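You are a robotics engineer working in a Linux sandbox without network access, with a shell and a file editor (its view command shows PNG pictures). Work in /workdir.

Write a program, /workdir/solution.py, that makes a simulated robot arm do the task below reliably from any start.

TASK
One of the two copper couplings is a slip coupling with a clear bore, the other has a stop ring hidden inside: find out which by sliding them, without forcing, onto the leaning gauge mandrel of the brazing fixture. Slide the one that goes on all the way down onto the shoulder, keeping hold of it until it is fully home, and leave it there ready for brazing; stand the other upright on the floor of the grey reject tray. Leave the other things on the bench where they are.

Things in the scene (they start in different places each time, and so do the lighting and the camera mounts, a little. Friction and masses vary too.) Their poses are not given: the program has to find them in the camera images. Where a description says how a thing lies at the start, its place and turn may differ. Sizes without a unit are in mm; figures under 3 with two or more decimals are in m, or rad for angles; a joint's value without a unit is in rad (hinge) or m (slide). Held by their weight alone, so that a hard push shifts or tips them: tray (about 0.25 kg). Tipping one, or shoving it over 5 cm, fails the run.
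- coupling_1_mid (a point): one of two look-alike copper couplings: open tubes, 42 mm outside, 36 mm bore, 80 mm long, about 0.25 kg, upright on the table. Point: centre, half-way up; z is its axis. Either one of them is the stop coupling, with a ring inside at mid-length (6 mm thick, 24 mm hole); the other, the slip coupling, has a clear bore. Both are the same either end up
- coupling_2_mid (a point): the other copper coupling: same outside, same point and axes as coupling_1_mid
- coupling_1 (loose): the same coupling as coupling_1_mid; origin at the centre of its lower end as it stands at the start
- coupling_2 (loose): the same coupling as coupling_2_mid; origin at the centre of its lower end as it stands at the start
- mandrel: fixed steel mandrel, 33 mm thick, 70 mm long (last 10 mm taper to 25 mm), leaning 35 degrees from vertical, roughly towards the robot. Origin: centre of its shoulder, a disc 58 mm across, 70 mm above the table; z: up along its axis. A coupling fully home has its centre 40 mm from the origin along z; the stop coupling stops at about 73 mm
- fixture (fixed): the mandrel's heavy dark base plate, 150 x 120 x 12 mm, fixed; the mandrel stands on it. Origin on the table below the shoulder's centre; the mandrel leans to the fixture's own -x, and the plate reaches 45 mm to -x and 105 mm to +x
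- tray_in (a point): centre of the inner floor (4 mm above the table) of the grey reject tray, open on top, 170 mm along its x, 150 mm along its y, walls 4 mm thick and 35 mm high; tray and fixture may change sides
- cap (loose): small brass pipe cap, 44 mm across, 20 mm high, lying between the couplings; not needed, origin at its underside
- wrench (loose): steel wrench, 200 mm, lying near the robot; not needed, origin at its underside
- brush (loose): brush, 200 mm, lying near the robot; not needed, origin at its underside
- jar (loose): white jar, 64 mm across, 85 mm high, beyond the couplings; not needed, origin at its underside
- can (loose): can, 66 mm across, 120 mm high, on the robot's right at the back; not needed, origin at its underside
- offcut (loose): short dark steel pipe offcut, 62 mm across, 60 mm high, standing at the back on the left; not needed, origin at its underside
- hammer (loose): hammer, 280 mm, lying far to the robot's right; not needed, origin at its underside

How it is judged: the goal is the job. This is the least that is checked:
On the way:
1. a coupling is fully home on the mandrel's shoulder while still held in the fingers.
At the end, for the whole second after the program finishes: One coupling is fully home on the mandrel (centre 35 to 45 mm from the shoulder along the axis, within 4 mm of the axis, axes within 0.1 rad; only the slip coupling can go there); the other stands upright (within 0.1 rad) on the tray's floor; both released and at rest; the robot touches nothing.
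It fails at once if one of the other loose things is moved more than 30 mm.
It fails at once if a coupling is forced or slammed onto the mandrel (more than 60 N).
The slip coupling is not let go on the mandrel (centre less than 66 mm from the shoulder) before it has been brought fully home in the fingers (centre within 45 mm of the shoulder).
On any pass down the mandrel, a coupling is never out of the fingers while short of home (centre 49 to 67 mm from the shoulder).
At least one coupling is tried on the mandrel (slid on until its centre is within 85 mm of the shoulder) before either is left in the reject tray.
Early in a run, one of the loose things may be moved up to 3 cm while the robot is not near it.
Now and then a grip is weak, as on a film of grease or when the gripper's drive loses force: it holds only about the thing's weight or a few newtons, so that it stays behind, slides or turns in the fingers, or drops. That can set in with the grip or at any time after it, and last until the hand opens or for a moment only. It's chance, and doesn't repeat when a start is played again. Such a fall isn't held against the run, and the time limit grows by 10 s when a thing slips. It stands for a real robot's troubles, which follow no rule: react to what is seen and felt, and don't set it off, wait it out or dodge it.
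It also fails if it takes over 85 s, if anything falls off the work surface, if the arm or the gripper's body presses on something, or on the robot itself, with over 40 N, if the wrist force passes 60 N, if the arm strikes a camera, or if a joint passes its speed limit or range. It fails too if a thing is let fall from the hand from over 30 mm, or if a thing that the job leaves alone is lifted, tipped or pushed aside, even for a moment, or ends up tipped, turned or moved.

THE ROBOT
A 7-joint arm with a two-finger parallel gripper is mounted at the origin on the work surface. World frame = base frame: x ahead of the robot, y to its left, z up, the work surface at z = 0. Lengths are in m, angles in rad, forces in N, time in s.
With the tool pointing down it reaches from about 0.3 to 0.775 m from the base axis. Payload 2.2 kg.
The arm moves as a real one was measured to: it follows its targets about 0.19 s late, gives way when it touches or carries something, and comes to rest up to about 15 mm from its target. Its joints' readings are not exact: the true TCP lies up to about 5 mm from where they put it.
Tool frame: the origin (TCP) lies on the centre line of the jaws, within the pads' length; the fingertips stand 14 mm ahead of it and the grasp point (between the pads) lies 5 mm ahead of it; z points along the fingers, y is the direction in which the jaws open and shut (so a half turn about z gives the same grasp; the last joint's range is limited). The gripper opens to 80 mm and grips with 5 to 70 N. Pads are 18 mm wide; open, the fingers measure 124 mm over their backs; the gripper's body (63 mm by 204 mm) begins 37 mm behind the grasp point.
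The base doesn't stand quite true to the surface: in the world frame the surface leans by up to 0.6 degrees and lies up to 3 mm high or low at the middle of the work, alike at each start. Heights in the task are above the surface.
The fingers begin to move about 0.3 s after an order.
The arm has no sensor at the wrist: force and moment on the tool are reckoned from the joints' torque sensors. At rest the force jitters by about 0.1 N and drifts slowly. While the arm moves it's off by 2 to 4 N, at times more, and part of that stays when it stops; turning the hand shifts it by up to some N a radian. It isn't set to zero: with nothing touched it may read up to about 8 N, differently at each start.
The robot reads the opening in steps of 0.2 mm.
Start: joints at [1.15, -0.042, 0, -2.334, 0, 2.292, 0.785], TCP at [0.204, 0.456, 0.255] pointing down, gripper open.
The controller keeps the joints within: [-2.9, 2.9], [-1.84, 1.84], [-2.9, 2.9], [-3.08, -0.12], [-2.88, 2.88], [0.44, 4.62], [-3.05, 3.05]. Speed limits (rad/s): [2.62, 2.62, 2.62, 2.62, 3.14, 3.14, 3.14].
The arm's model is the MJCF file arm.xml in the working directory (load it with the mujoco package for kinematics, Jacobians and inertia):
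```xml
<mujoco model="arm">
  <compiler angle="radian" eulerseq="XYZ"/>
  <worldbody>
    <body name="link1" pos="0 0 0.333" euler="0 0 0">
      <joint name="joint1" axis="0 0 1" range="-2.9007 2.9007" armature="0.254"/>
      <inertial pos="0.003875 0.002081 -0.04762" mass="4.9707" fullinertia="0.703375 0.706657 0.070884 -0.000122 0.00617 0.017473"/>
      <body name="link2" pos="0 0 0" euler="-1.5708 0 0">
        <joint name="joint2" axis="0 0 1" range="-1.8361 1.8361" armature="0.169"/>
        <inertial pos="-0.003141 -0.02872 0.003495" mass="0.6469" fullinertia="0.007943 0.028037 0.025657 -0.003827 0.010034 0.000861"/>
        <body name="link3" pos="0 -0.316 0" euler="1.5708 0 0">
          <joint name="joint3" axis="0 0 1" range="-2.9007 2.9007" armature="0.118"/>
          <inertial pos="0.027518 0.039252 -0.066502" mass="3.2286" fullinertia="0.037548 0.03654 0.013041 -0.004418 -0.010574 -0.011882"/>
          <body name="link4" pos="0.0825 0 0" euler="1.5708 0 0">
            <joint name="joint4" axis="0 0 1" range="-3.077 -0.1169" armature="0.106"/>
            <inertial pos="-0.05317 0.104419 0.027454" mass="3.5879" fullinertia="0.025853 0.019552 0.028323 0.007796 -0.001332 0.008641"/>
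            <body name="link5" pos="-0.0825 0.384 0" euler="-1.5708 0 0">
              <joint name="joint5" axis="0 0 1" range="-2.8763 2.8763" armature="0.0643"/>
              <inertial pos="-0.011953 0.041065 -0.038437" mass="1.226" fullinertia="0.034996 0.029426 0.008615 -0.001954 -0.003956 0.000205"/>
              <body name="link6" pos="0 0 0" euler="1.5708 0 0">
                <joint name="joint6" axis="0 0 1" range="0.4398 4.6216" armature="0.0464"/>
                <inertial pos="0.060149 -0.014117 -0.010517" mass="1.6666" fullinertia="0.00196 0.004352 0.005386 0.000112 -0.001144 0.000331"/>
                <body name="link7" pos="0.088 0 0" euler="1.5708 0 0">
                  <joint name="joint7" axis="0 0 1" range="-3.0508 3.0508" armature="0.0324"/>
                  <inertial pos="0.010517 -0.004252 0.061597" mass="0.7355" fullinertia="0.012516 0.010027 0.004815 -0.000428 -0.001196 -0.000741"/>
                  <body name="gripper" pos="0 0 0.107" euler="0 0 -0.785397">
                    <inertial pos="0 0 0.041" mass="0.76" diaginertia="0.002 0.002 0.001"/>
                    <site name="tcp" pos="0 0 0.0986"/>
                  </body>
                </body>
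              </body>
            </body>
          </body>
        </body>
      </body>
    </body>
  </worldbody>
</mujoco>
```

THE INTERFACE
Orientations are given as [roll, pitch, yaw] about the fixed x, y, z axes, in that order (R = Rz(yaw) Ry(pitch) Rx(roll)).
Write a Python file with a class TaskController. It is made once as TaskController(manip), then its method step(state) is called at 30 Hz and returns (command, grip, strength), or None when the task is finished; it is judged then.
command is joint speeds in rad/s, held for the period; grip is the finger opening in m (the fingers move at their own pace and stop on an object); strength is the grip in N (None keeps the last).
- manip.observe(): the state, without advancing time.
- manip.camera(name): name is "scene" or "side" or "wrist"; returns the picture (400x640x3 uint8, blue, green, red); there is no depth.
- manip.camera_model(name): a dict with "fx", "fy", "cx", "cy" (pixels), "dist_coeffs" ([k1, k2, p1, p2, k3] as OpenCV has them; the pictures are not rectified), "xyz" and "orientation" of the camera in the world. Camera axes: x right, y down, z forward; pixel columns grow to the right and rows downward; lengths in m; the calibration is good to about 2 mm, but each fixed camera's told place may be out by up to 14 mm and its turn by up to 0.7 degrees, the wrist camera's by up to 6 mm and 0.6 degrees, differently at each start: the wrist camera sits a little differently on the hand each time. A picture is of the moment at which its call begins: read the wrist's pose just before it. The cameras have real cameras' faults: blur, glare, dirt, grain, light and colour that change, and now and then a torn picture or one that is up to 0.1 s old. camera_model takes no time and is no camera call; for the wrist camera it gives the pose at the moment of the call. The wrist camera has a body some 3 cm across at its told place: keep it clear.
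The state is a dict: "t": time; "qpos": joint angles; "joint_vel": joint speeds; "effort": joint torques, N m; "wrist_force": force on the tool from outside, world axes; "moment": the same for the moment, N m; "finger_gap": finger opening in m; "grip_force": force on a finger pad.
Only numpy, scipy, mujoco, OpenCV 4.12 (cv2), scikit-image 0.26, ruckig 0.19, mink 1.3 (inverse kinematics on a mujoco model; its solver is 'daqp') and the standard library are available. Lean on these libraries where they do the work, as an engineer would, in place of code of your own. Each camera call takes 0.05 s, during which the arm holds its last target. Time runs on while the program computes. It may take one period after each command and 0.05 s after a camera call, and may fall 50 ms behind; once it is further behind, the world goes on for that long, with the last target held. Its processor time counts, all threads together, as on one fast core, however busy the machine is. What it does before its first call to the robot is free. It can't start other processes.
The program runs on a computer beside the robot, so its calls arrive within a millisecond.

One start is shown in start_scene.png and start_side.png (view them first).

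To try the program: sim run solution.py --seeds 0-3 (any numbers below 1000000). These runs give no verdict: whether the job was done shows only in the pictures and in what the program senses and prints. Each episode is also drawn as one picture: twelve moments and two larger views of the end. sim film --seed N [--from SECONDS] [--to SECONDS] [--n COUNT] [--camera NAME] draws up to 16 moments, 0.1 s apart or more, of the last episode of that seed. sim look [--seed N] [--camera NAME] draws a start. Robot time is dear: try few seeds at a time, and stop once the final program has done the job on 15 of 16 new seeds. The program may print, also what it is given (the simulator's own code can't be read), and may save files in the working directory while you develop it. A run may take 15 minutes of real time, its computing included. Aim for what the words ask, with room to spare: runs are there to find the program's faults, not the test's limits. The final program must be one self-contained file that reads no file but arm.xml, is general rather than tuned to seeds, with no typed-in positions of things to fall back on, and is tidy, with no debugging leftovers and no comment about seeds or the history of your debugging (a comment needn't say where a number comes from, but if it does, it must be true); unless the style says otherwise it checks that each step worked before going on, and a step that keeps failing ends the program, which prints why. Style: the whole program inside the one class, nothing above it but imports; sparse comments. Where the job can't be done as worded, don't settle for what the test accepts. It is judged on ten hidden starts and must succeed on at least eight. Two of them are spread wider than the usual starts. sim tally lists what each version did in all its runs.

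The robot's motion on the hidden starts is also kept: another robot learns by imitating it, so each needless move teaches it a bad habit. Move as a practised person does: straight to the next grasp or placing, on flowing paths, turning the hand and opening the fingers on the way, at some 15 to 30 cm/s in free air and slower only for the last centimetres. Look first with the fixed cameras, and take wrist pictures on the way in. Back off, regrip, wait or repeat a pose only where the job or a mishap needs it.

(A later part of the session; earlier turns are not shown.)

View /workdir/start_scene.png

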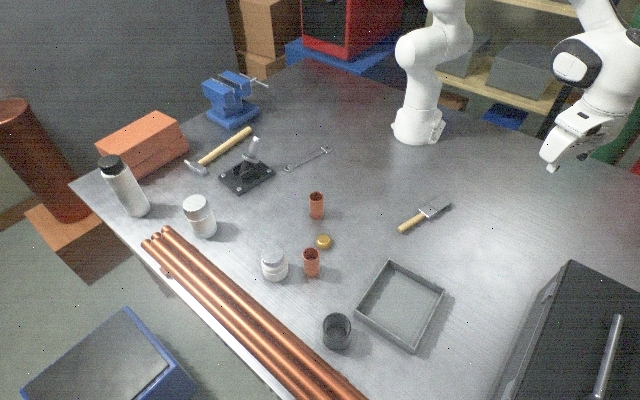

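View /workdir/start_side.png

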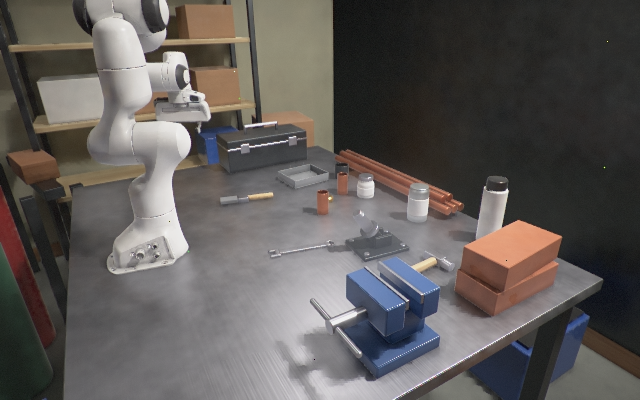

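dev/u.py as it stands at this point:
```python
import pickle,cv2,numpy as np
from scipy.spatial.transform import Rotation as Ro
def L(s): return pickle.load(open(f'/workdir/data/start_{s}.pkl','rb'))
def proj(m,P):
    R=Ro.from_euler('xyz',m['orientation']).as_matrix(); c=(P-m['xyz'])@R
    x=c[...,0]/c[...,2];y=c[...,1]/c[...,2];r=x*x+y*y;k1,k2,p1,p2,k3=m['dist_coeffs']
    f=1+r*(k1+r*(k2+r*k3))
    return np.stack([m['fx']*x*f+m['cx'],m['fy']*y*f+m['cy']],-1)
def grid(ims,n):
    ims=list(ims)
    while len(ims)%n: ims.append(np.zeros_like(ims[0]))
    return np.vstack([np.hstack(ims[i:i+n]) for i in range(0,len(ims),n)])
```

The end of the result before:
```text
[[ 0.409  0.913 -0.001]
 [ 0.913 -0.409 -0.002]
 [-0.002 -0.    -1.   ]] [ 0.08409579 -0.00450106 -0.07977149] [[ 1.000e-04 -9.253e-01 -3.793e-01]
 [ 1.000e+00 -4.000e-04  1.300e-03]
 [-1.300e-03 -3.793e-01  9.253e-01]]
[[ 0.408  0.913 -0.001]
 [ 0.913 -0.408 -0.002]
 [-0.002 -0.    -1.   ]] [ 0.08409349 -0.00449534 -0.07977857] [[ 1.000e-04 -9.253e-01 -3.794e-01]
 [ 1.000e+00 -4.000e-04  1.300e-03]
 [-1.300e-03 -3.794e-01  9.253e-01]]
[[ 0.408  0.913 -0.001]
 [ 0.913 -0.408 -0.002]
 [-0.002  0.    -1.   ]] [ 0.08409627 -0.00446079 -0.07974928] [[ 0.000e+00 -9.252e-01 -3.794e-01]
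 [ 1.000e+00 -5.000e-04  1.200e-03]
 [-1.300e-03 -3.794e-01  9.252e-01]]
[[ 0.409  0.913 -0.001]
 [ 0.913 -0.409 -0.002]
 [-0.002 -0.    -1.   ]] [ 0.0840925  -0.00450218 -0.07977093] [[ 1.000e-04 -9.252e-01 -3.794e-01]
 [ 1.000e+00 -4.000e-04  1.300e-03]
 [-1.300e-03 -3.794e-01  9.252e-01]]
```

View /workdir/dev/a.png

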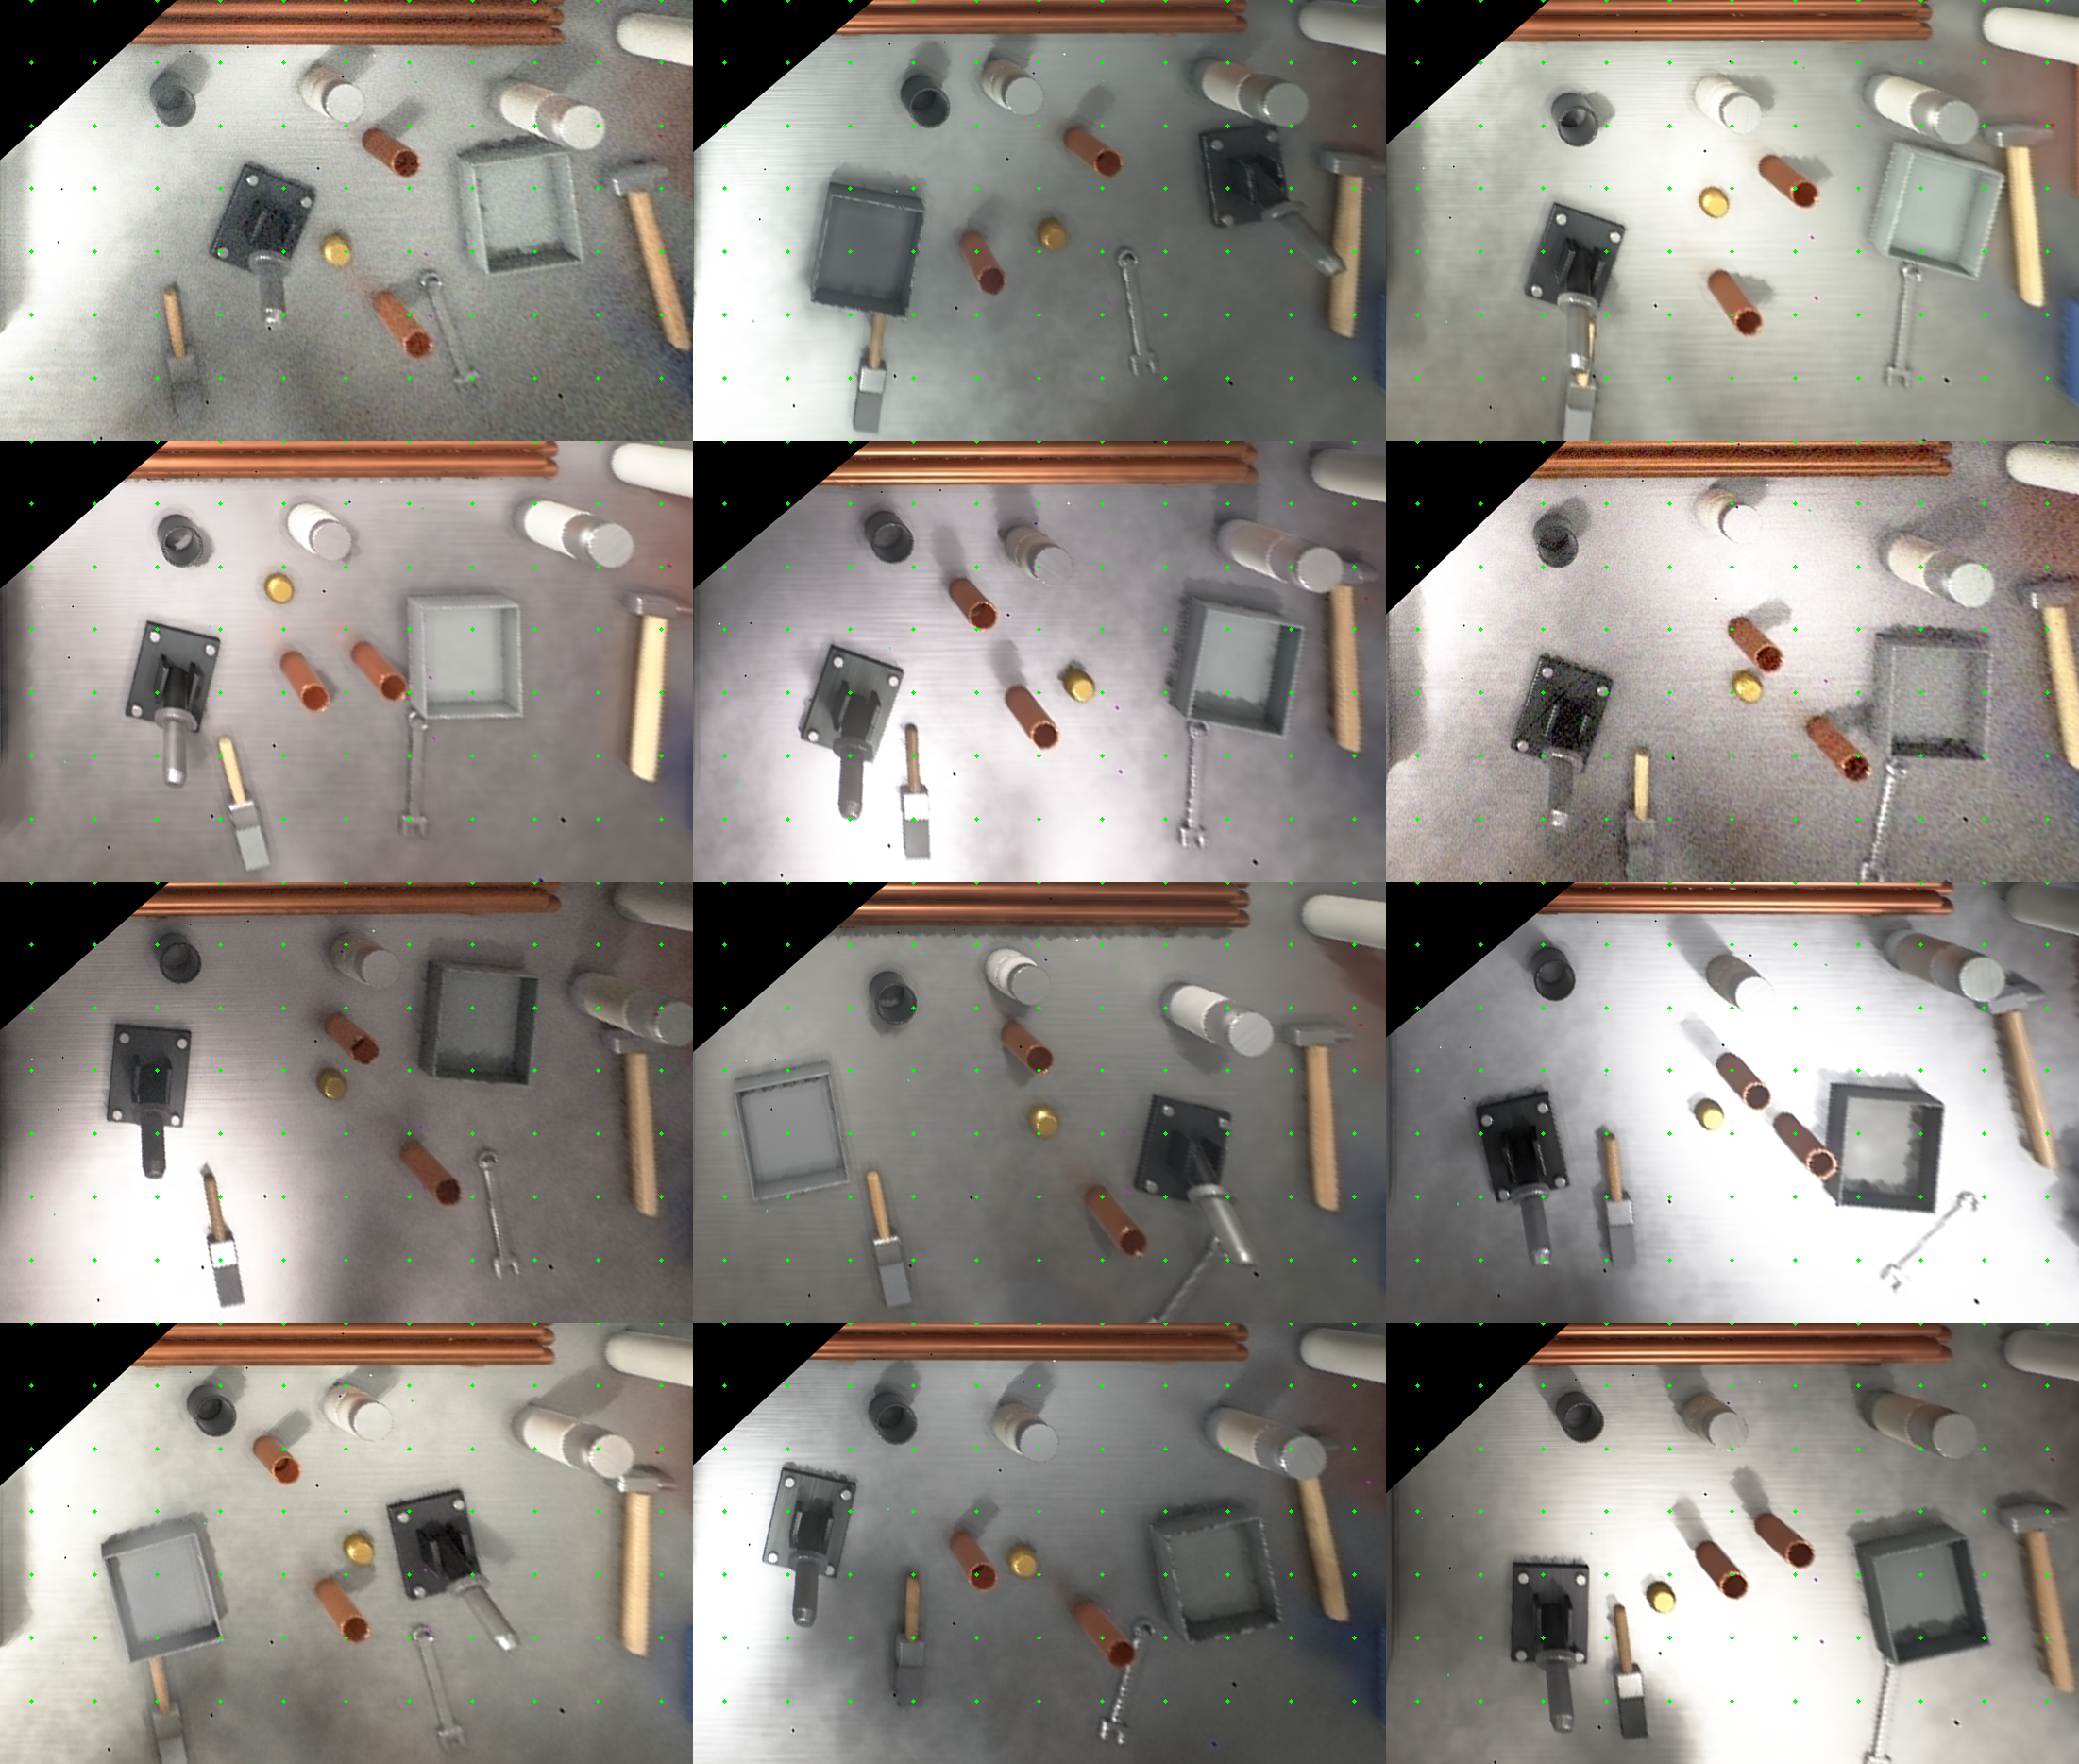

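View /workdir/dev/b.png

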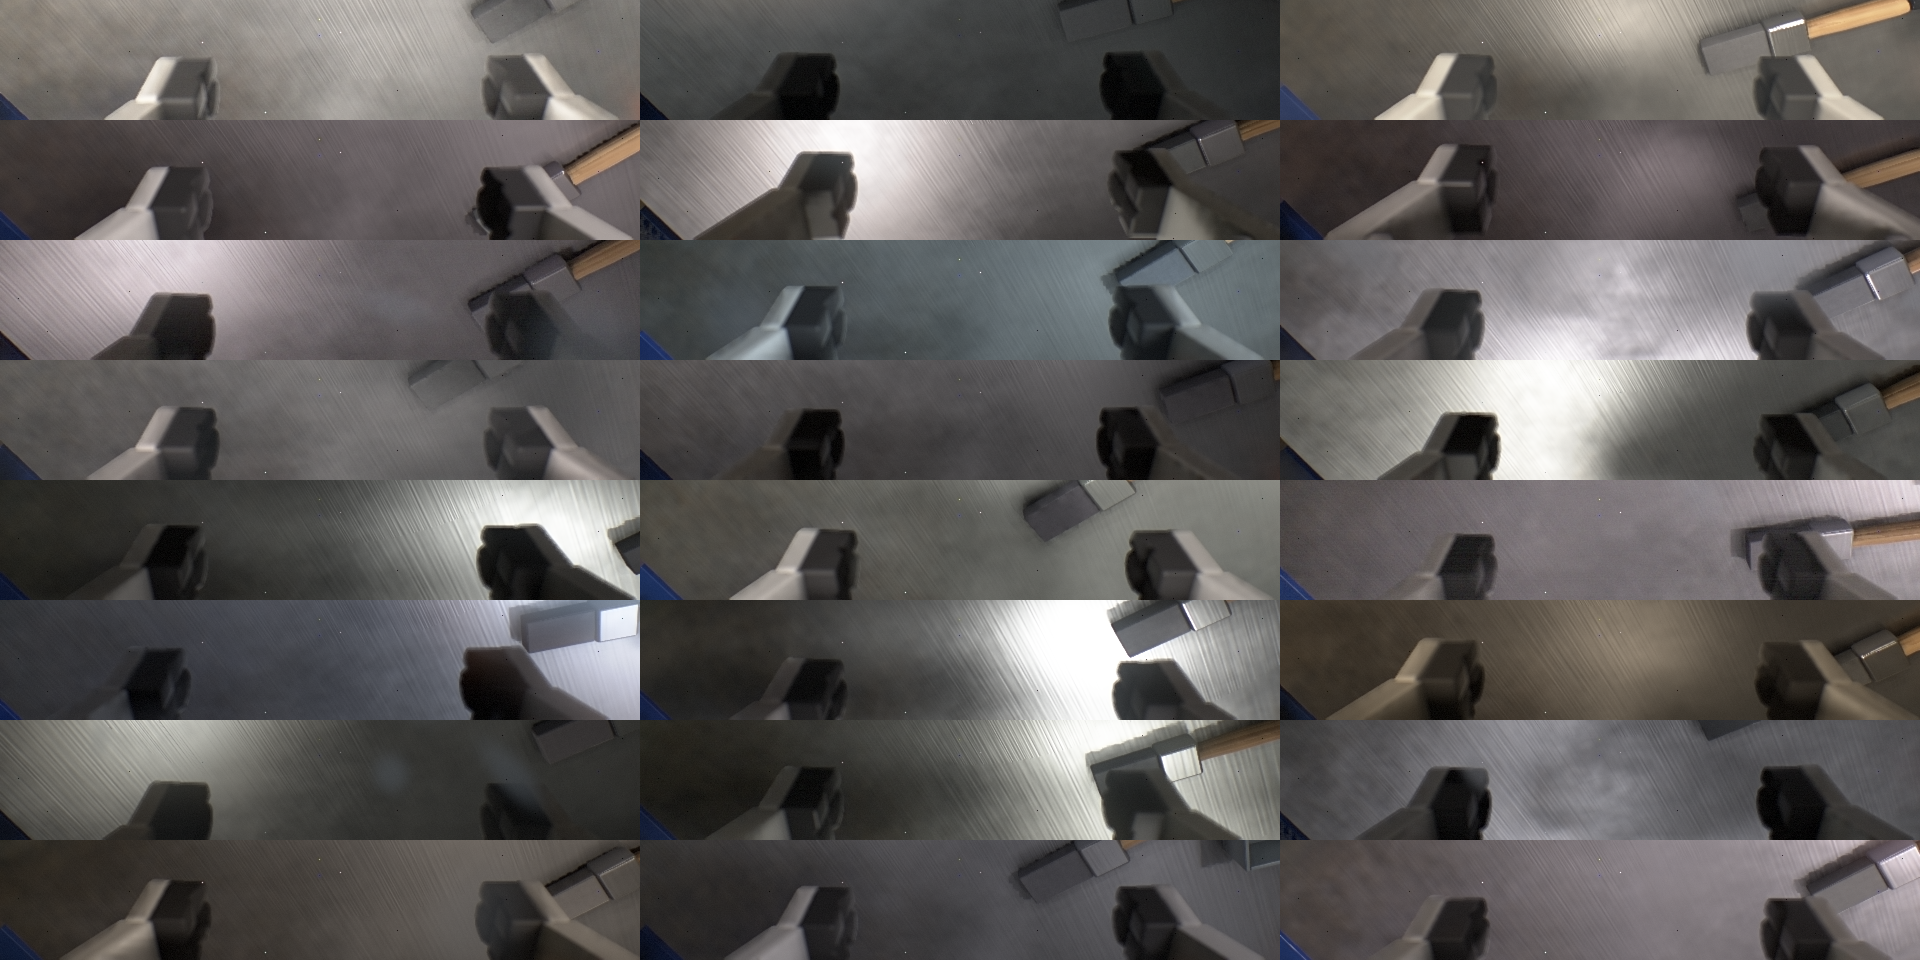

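```bash
cd /workdir/dev; cat > coarse.py <<'E'
from u import *
import time
def view(m,ims):
    im=np.mean([cv2.medianBlur(i,3) for i in ims],0).astype('f4')
    return dict(m=m,im=im,R=Ro.from_euler('xyz',m['orientation']).as_matrix())
def pj(v,P):
    m=v['m'];c=(P.astype('f4')-m['xyz'].astype('f4'))@v['R'].astype('f4')
    x=c[...,0]/c[...,2];y=c[...,1]/c[...,2];r=x*x+y*y;k1,k2,p1,p2,k3=map(float,m['dist_coeffs'])
    f=1+r*(k1+r*(k2+r*k3))
    return m['fx']*x*f+m['cx'],m['fy']*y*f+m['cy']
def copper(im):
    l=np.log(im+12);b,g,r=cv2.split(l)
    c=(r-g)-0.7*np.abs((g-b)-0.4*(r-g))
    return c-np.median(c[::4,::4][30:])
S=.003
X,Y=np.meshgrid(np.arange(.25,.85,S),np.arange(-.55,.58,S),indexing='ij')
def plane(v,img,z,dx=0,dy=0): return cv2.remap(img,*pj(v,np.stack([X+dx,Y+dy,0*X+z],-1)),cv2.INTER_LINEAR,borderMode=cv2.BORDER_REPLICATE)
def couplings(vs):
    sc=[]
    for v in vs:
        c=cv2.GaussianBlur(copper(v['im']),(0,0),1.2)
        ins=np.array([plane(v,c,z) for z in(.008,.03,.05,.072)])
        d=np.array([.55,0])-v['m']['xyz'][:2];d/=np.linalg.norm(d)
        side=np.minimum(plane(v,c,.04,-d[1]*.034,d[0]*.034),plane(v,c,.04,d[1]*.034,-d[0]*.034))
        sc.append(np.maximum((ins.min(0)+ins.mean(0))/2-side,0))
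    s=np.sqrt(sc[0]*(sc[1]+.05));out=[]
    s[(np.hypot(X,Y)>.8)|(np.abs(Y)>.35)]=0
    for k in range(3):
        i=np.unravel_index(s.argmax(),s.shape);out.append((X[i],Y[i],s[i]));s[np.hypot(X-X[i],Y-Y[i])<.055]=0
    return out
def rect(v,z,a,b,signed):
    g=cv2.GaussianBlur(np.log(v['im'].mean(2)+15),(0,0),.6)
    p=plane(v,g,z);gx=cv2.Sobel(p,-1,0,1)/8;gy=cv2.Sobel(p,-1,1,0)/8
    mag=np.hypot(gx,gy);k=1/(mag+.02);gx*=k;gy*=k
    res=[]
    yaws=np.radians(np.arange(-60,61,4))
    for yaw in yaws:
        c,s=np.cos(yaw),np.sin(yaw);tot=[]
        for (nx,ny),h,l in(((c,s),a,b),((-s,c),b,a)):
            e=gx*nx+gy*ny;e=e.astype('f4')
            if not signed: e=np.abs(e)-np.abs(gy*nx-gx*ny).astype('f4');e=cv2.GaussianBlur(e,(0,0),.8)
            else: e=e*np.abs(e)
            n=int(l/S)+1;K=np.zeros((2*n+1,)*2,'f4')
            for t in np.linspace(-l,l,14)*.92/S: K[int(round(n+t*nx)),int(round(n-t*ny))]+=1/14
            f=cv2.filter2D(e,-1,K)
            for sg in(1,-1):
                M=np.float32([[1,0,-sg*h*ny/S],[0,1,-sg*h*nx/S]])
                tot.append(cv2.warpAffine(f,M,f.shape[::-1])*(sg if signed else 1))
        tot=np.array(tot);res.append(tot.mean(0)+.5*tot.min(0))
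    return np.array(res),yaws
def best(r,yaws,mask=None):
    r=r.copy()
    if mask is not None: r[:,mask]=-1
    k,i,j=np.unravel_index(r.argmax(),r.shape);s=r[k,i,j];r[:,np.hypot(X-X[i,j],Y-Y[i,j])<.04]=-1
    return X[i,j],Y[i,j],yaws[k],s,r.max()
if __name__=='__main__':
  o=[];res={}
  for s in range(24):
    d=L(s);t=time.process_time();vs=[view(d[c+'_m'],d[c]) for c in('scene','side')]
    cs=couplings(vs);t1=time.process_time()
    f=best(*rect(vs[0],.008,.075,.06,True));tr=best(*rect(vs[0],.035,.087,.077,False),np.hypot(X-f[0],Y-f[1])<.2)
    print(s,np.round(cs,3).tolist(),np.round(f,2),np.round(tr,2),round(t1-t,2),round(time.process_time()-t1,2))
    res[s]=cs,f,tr
    im=cv2.resize(d['scene'][0],None,fx=1.5,fy=1.5)
    for (x,y,w,*_),a,b,z in((f,.075,.06,.012),(tr,.087,.077,.035)):
        P=np.array([[a,b,z],[a,-b,z],[-a,-b,z],[-a,b,z]])@Ro.from_euler('z',w).as_matrix().T+[x,y,0]
        cv2.polylines(im,[(proj(d['scene_m'],P)*1.5).astype('i4')],True,(0,255,0))
    for x,y,_ in cs[:2]: cv2.polylines(im,[(proj(d['scene_m'],np.array([[x,y,0],[x,y,.08]]))*1.5).astype('i4')],True,(255,255,0))
    o.append(im[190:540,250:740])
  cv2.imwrite('a.png',grid(o,4));pickle.dump(res,open('coarse.pkl','wb'))
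E
OMP_NUM_THREADS=1 python coarse.py
```

View /workdir/dev/a.png

```text
0 [[0.676, -0.052, 0.409], [0.427, -0.064, 0.399], [0.46, -0.019, 0.204]] [0.58 0.13 0.63 0.46 0.36] [ 0.6  -0.25  0.07  0.39  0.34] 0.04 0.57
1 [[0.667, -0.076, 0.383], [0.505, 0.095, 0.383], [0.694, -0.028, 0.141]] [ 0.64 -0.31  0.77  0.42  0.31] [ 0.54  0.31 -0.14  0.36  0.28] 0.03 0.58
2 [[0.634, -0.07, 0.405], [0.454, 0.023, 0.386], [0.67, -0.028, 0.192]] [0.51 0.24 0.7  0.39 0.38] [ 0.58 -0.28 -0.14  0.39  0.36] 0.02 0.57
3 [[0.538, 0.071, 0.406], [0.553, -0.04, 0.402], [0.586, 0.005, 0.182]] [0.54 0.3  0.91 0.31 0.3 ] [ 0.62 -0.18  0.    0.31  0.29] 0.02 0.58
4 [[0.652, 0.113, 0.431], [0.484, 0.026, 0.398], [0.553, -0.061, 0.16]] [0.47 0.32 0.63 0.4  0.33] [ 0.57 -0.29 -0.14  0.46  0.44] 0.03 0.57
5 [[0.433, -0.139, 0.384], [0.592, -0.019, 0.384], [0.469, -0.097, 0.19]] [ 0.47  0.27 -0.63  0.43  0.39] [ 0.54 -0.29 -0.14  0.32  0.29] 0.03 0.56
6 [[0.46, -0.106, 0.356], [0.661, 0.011, 0.348], [0.697, 0.053, 0.19]] [ 0.62  0.04 -0.77  0.3   0.29] [ 0.72 -0.2  -0.07  0.41  0.4 ] 0.02 0.57
7 [[0.394, -0.097, 0.352], [0.652, 0.038, 0.347], [0.43, -0.055, 0.171]] [ 0.48 -0.2   0.77  0.41  0.32] [0.57 0.39 0.07 0.32 0.3 ] 0.02 0.55
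8 [[0.502, -0.097, 0.311], [0.595, -0.004, 0.248], [0.562, -0.049, 0.139]] [0.5  0.35 0.84 0.44 0.38] [ 0.54 -0.19 -0.07  0.37  0.34] 0.02 0.52
9 [[0.685, 0.116, 0.363], [0.463, 0.026, 0.345], [0.718, 0.161, 0.132]] [ 0.55 -0.11  0.84  0.42  0.42] [ 0.76 -0.37  0.98  0.29  0.27] 0.02 0.53
10 [[0.538, 0.119, 0.401], [0.43, -0.079, 0.389], [0.466, -0.037, 0.216]] [0.57 0.38 0.98 0.28 0.27] [ 0.52 -0.26  0.14  0.37  0.35] 0.02 0.51
11 [[0.541, 0.044, 0.378], [0.58, -0.049, 0.369], [0.547, -0.094, 0.183]] [ 0.54 -0.02 -0.63  0.41  0.37] [ 0.51 -0.27  0.21  0.46  0.39] 0.02 0.53
12 [[0.613, -0.076, 0.354], [0.526, 0.068, 0.306], [0.577, -0.118, 0.13]] [ 0.61 -0.31 -0.84  0.34  0.31] [0.69 0.15 0.14 0.33 0.32] 0.02 0.54
13 [[0.61, 0.002, 0.458], [0.472, 0.017, 0.422], [0.643, 0.047, 0.197]] [ 0.57 -0.2   0.77  0.38  0.31] [ 0.47  0.39 -0.21  0.38  0.35] 0.02 0.55
14 [[0.457, 0.032, 0.399], [0.652, 0.041, 0.359], [0.691, 0.08, 0.142]] [ 0.58 -0.24  0.84  0.5   0.4 ] [0.56 0.28 0.   0.33 0.32] 0.03 0.56
15 [[0.448, 0.11, 0.359], [0.685, -0.091, 0.298], [0.706, -0.04, 0.126]] [0.58 0.31 0.63 0.4  0.35] [ 0.56 -0.28 -0.07  0.34  0.32] 0.03 0.55
16 [[0.547, 0.071, 0.257], [0.589, 0.002, 0.185], [0.511, 0.029, 0.127]] [0.55 0.02 0.77 0.34 0.22] [0.6  0.32 0.07 0.31 0.26] 0.02 0.56
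17 [[0.469, -0.01, 0.344], [0.715, 0.011, 0.295], [0.43, -0.049, 0.144]] [ 0.53 -0.32 -0.56  0.44  0.37] [ 0.62  0.18 -0.07  0.26  0.26] 0.03 0.56
18 [[0.628, 0.017, 0.368], [0.499, 0.062, 0.332], [0.664, 0.059, 0.176]] [ 0.73 -0.1  -0.77  0.36  0.3 ] [ 0.43 -0.48 -0.21  0.27  0.27] 0.03 0.56
19 [[0.532, -0.016, 0.456], [0.562, 0.032, 0.432], [0.499, -0.061, 0.286]] [ 0.49  0.21 -0.42  0.37  0.34] [ 0.6  -0.24  0.    0.37  0.36] 0.02 0.56
20 [[0.682, -0.136, 0.29], [0.448, 0.068, 0.222], [0.715, -0.091, 0.159]] [ 0.56 -0.36 -0.98  0.3   0.3 ] [0.48 0.4  0.   0.45 0.43] 0.02 0.55
21 [[0.508, -0.142, 0.332], [0.508, -0.055, 0.328], [0.544, -0.013, 0.151]] [0.57 0.32 0.7  0.27 0.26] [ 0.52 -0.3  -0.28  0.24  0.23] 0.03 0.55
22 [[0.415, -0.07, 0.387], [0.574, 0.026, 0.381], [0.454, -0.031, 0.253]] [ 0.48 -0.27 -0.56  0.41  0.37] [ 0.48  0.25 -0.07  0.23  0.22] 0.03 0.58
23 [[0.544, -0.001, 0.472], [0.457, -0.004, 0.458], [0.49, 0.041, 0.18]] [ 0.59  0.18 -0.84  0.36  0.33] [ 0.63 -0.21 -0.14  0.32  0.26] 0.03 0.57
```

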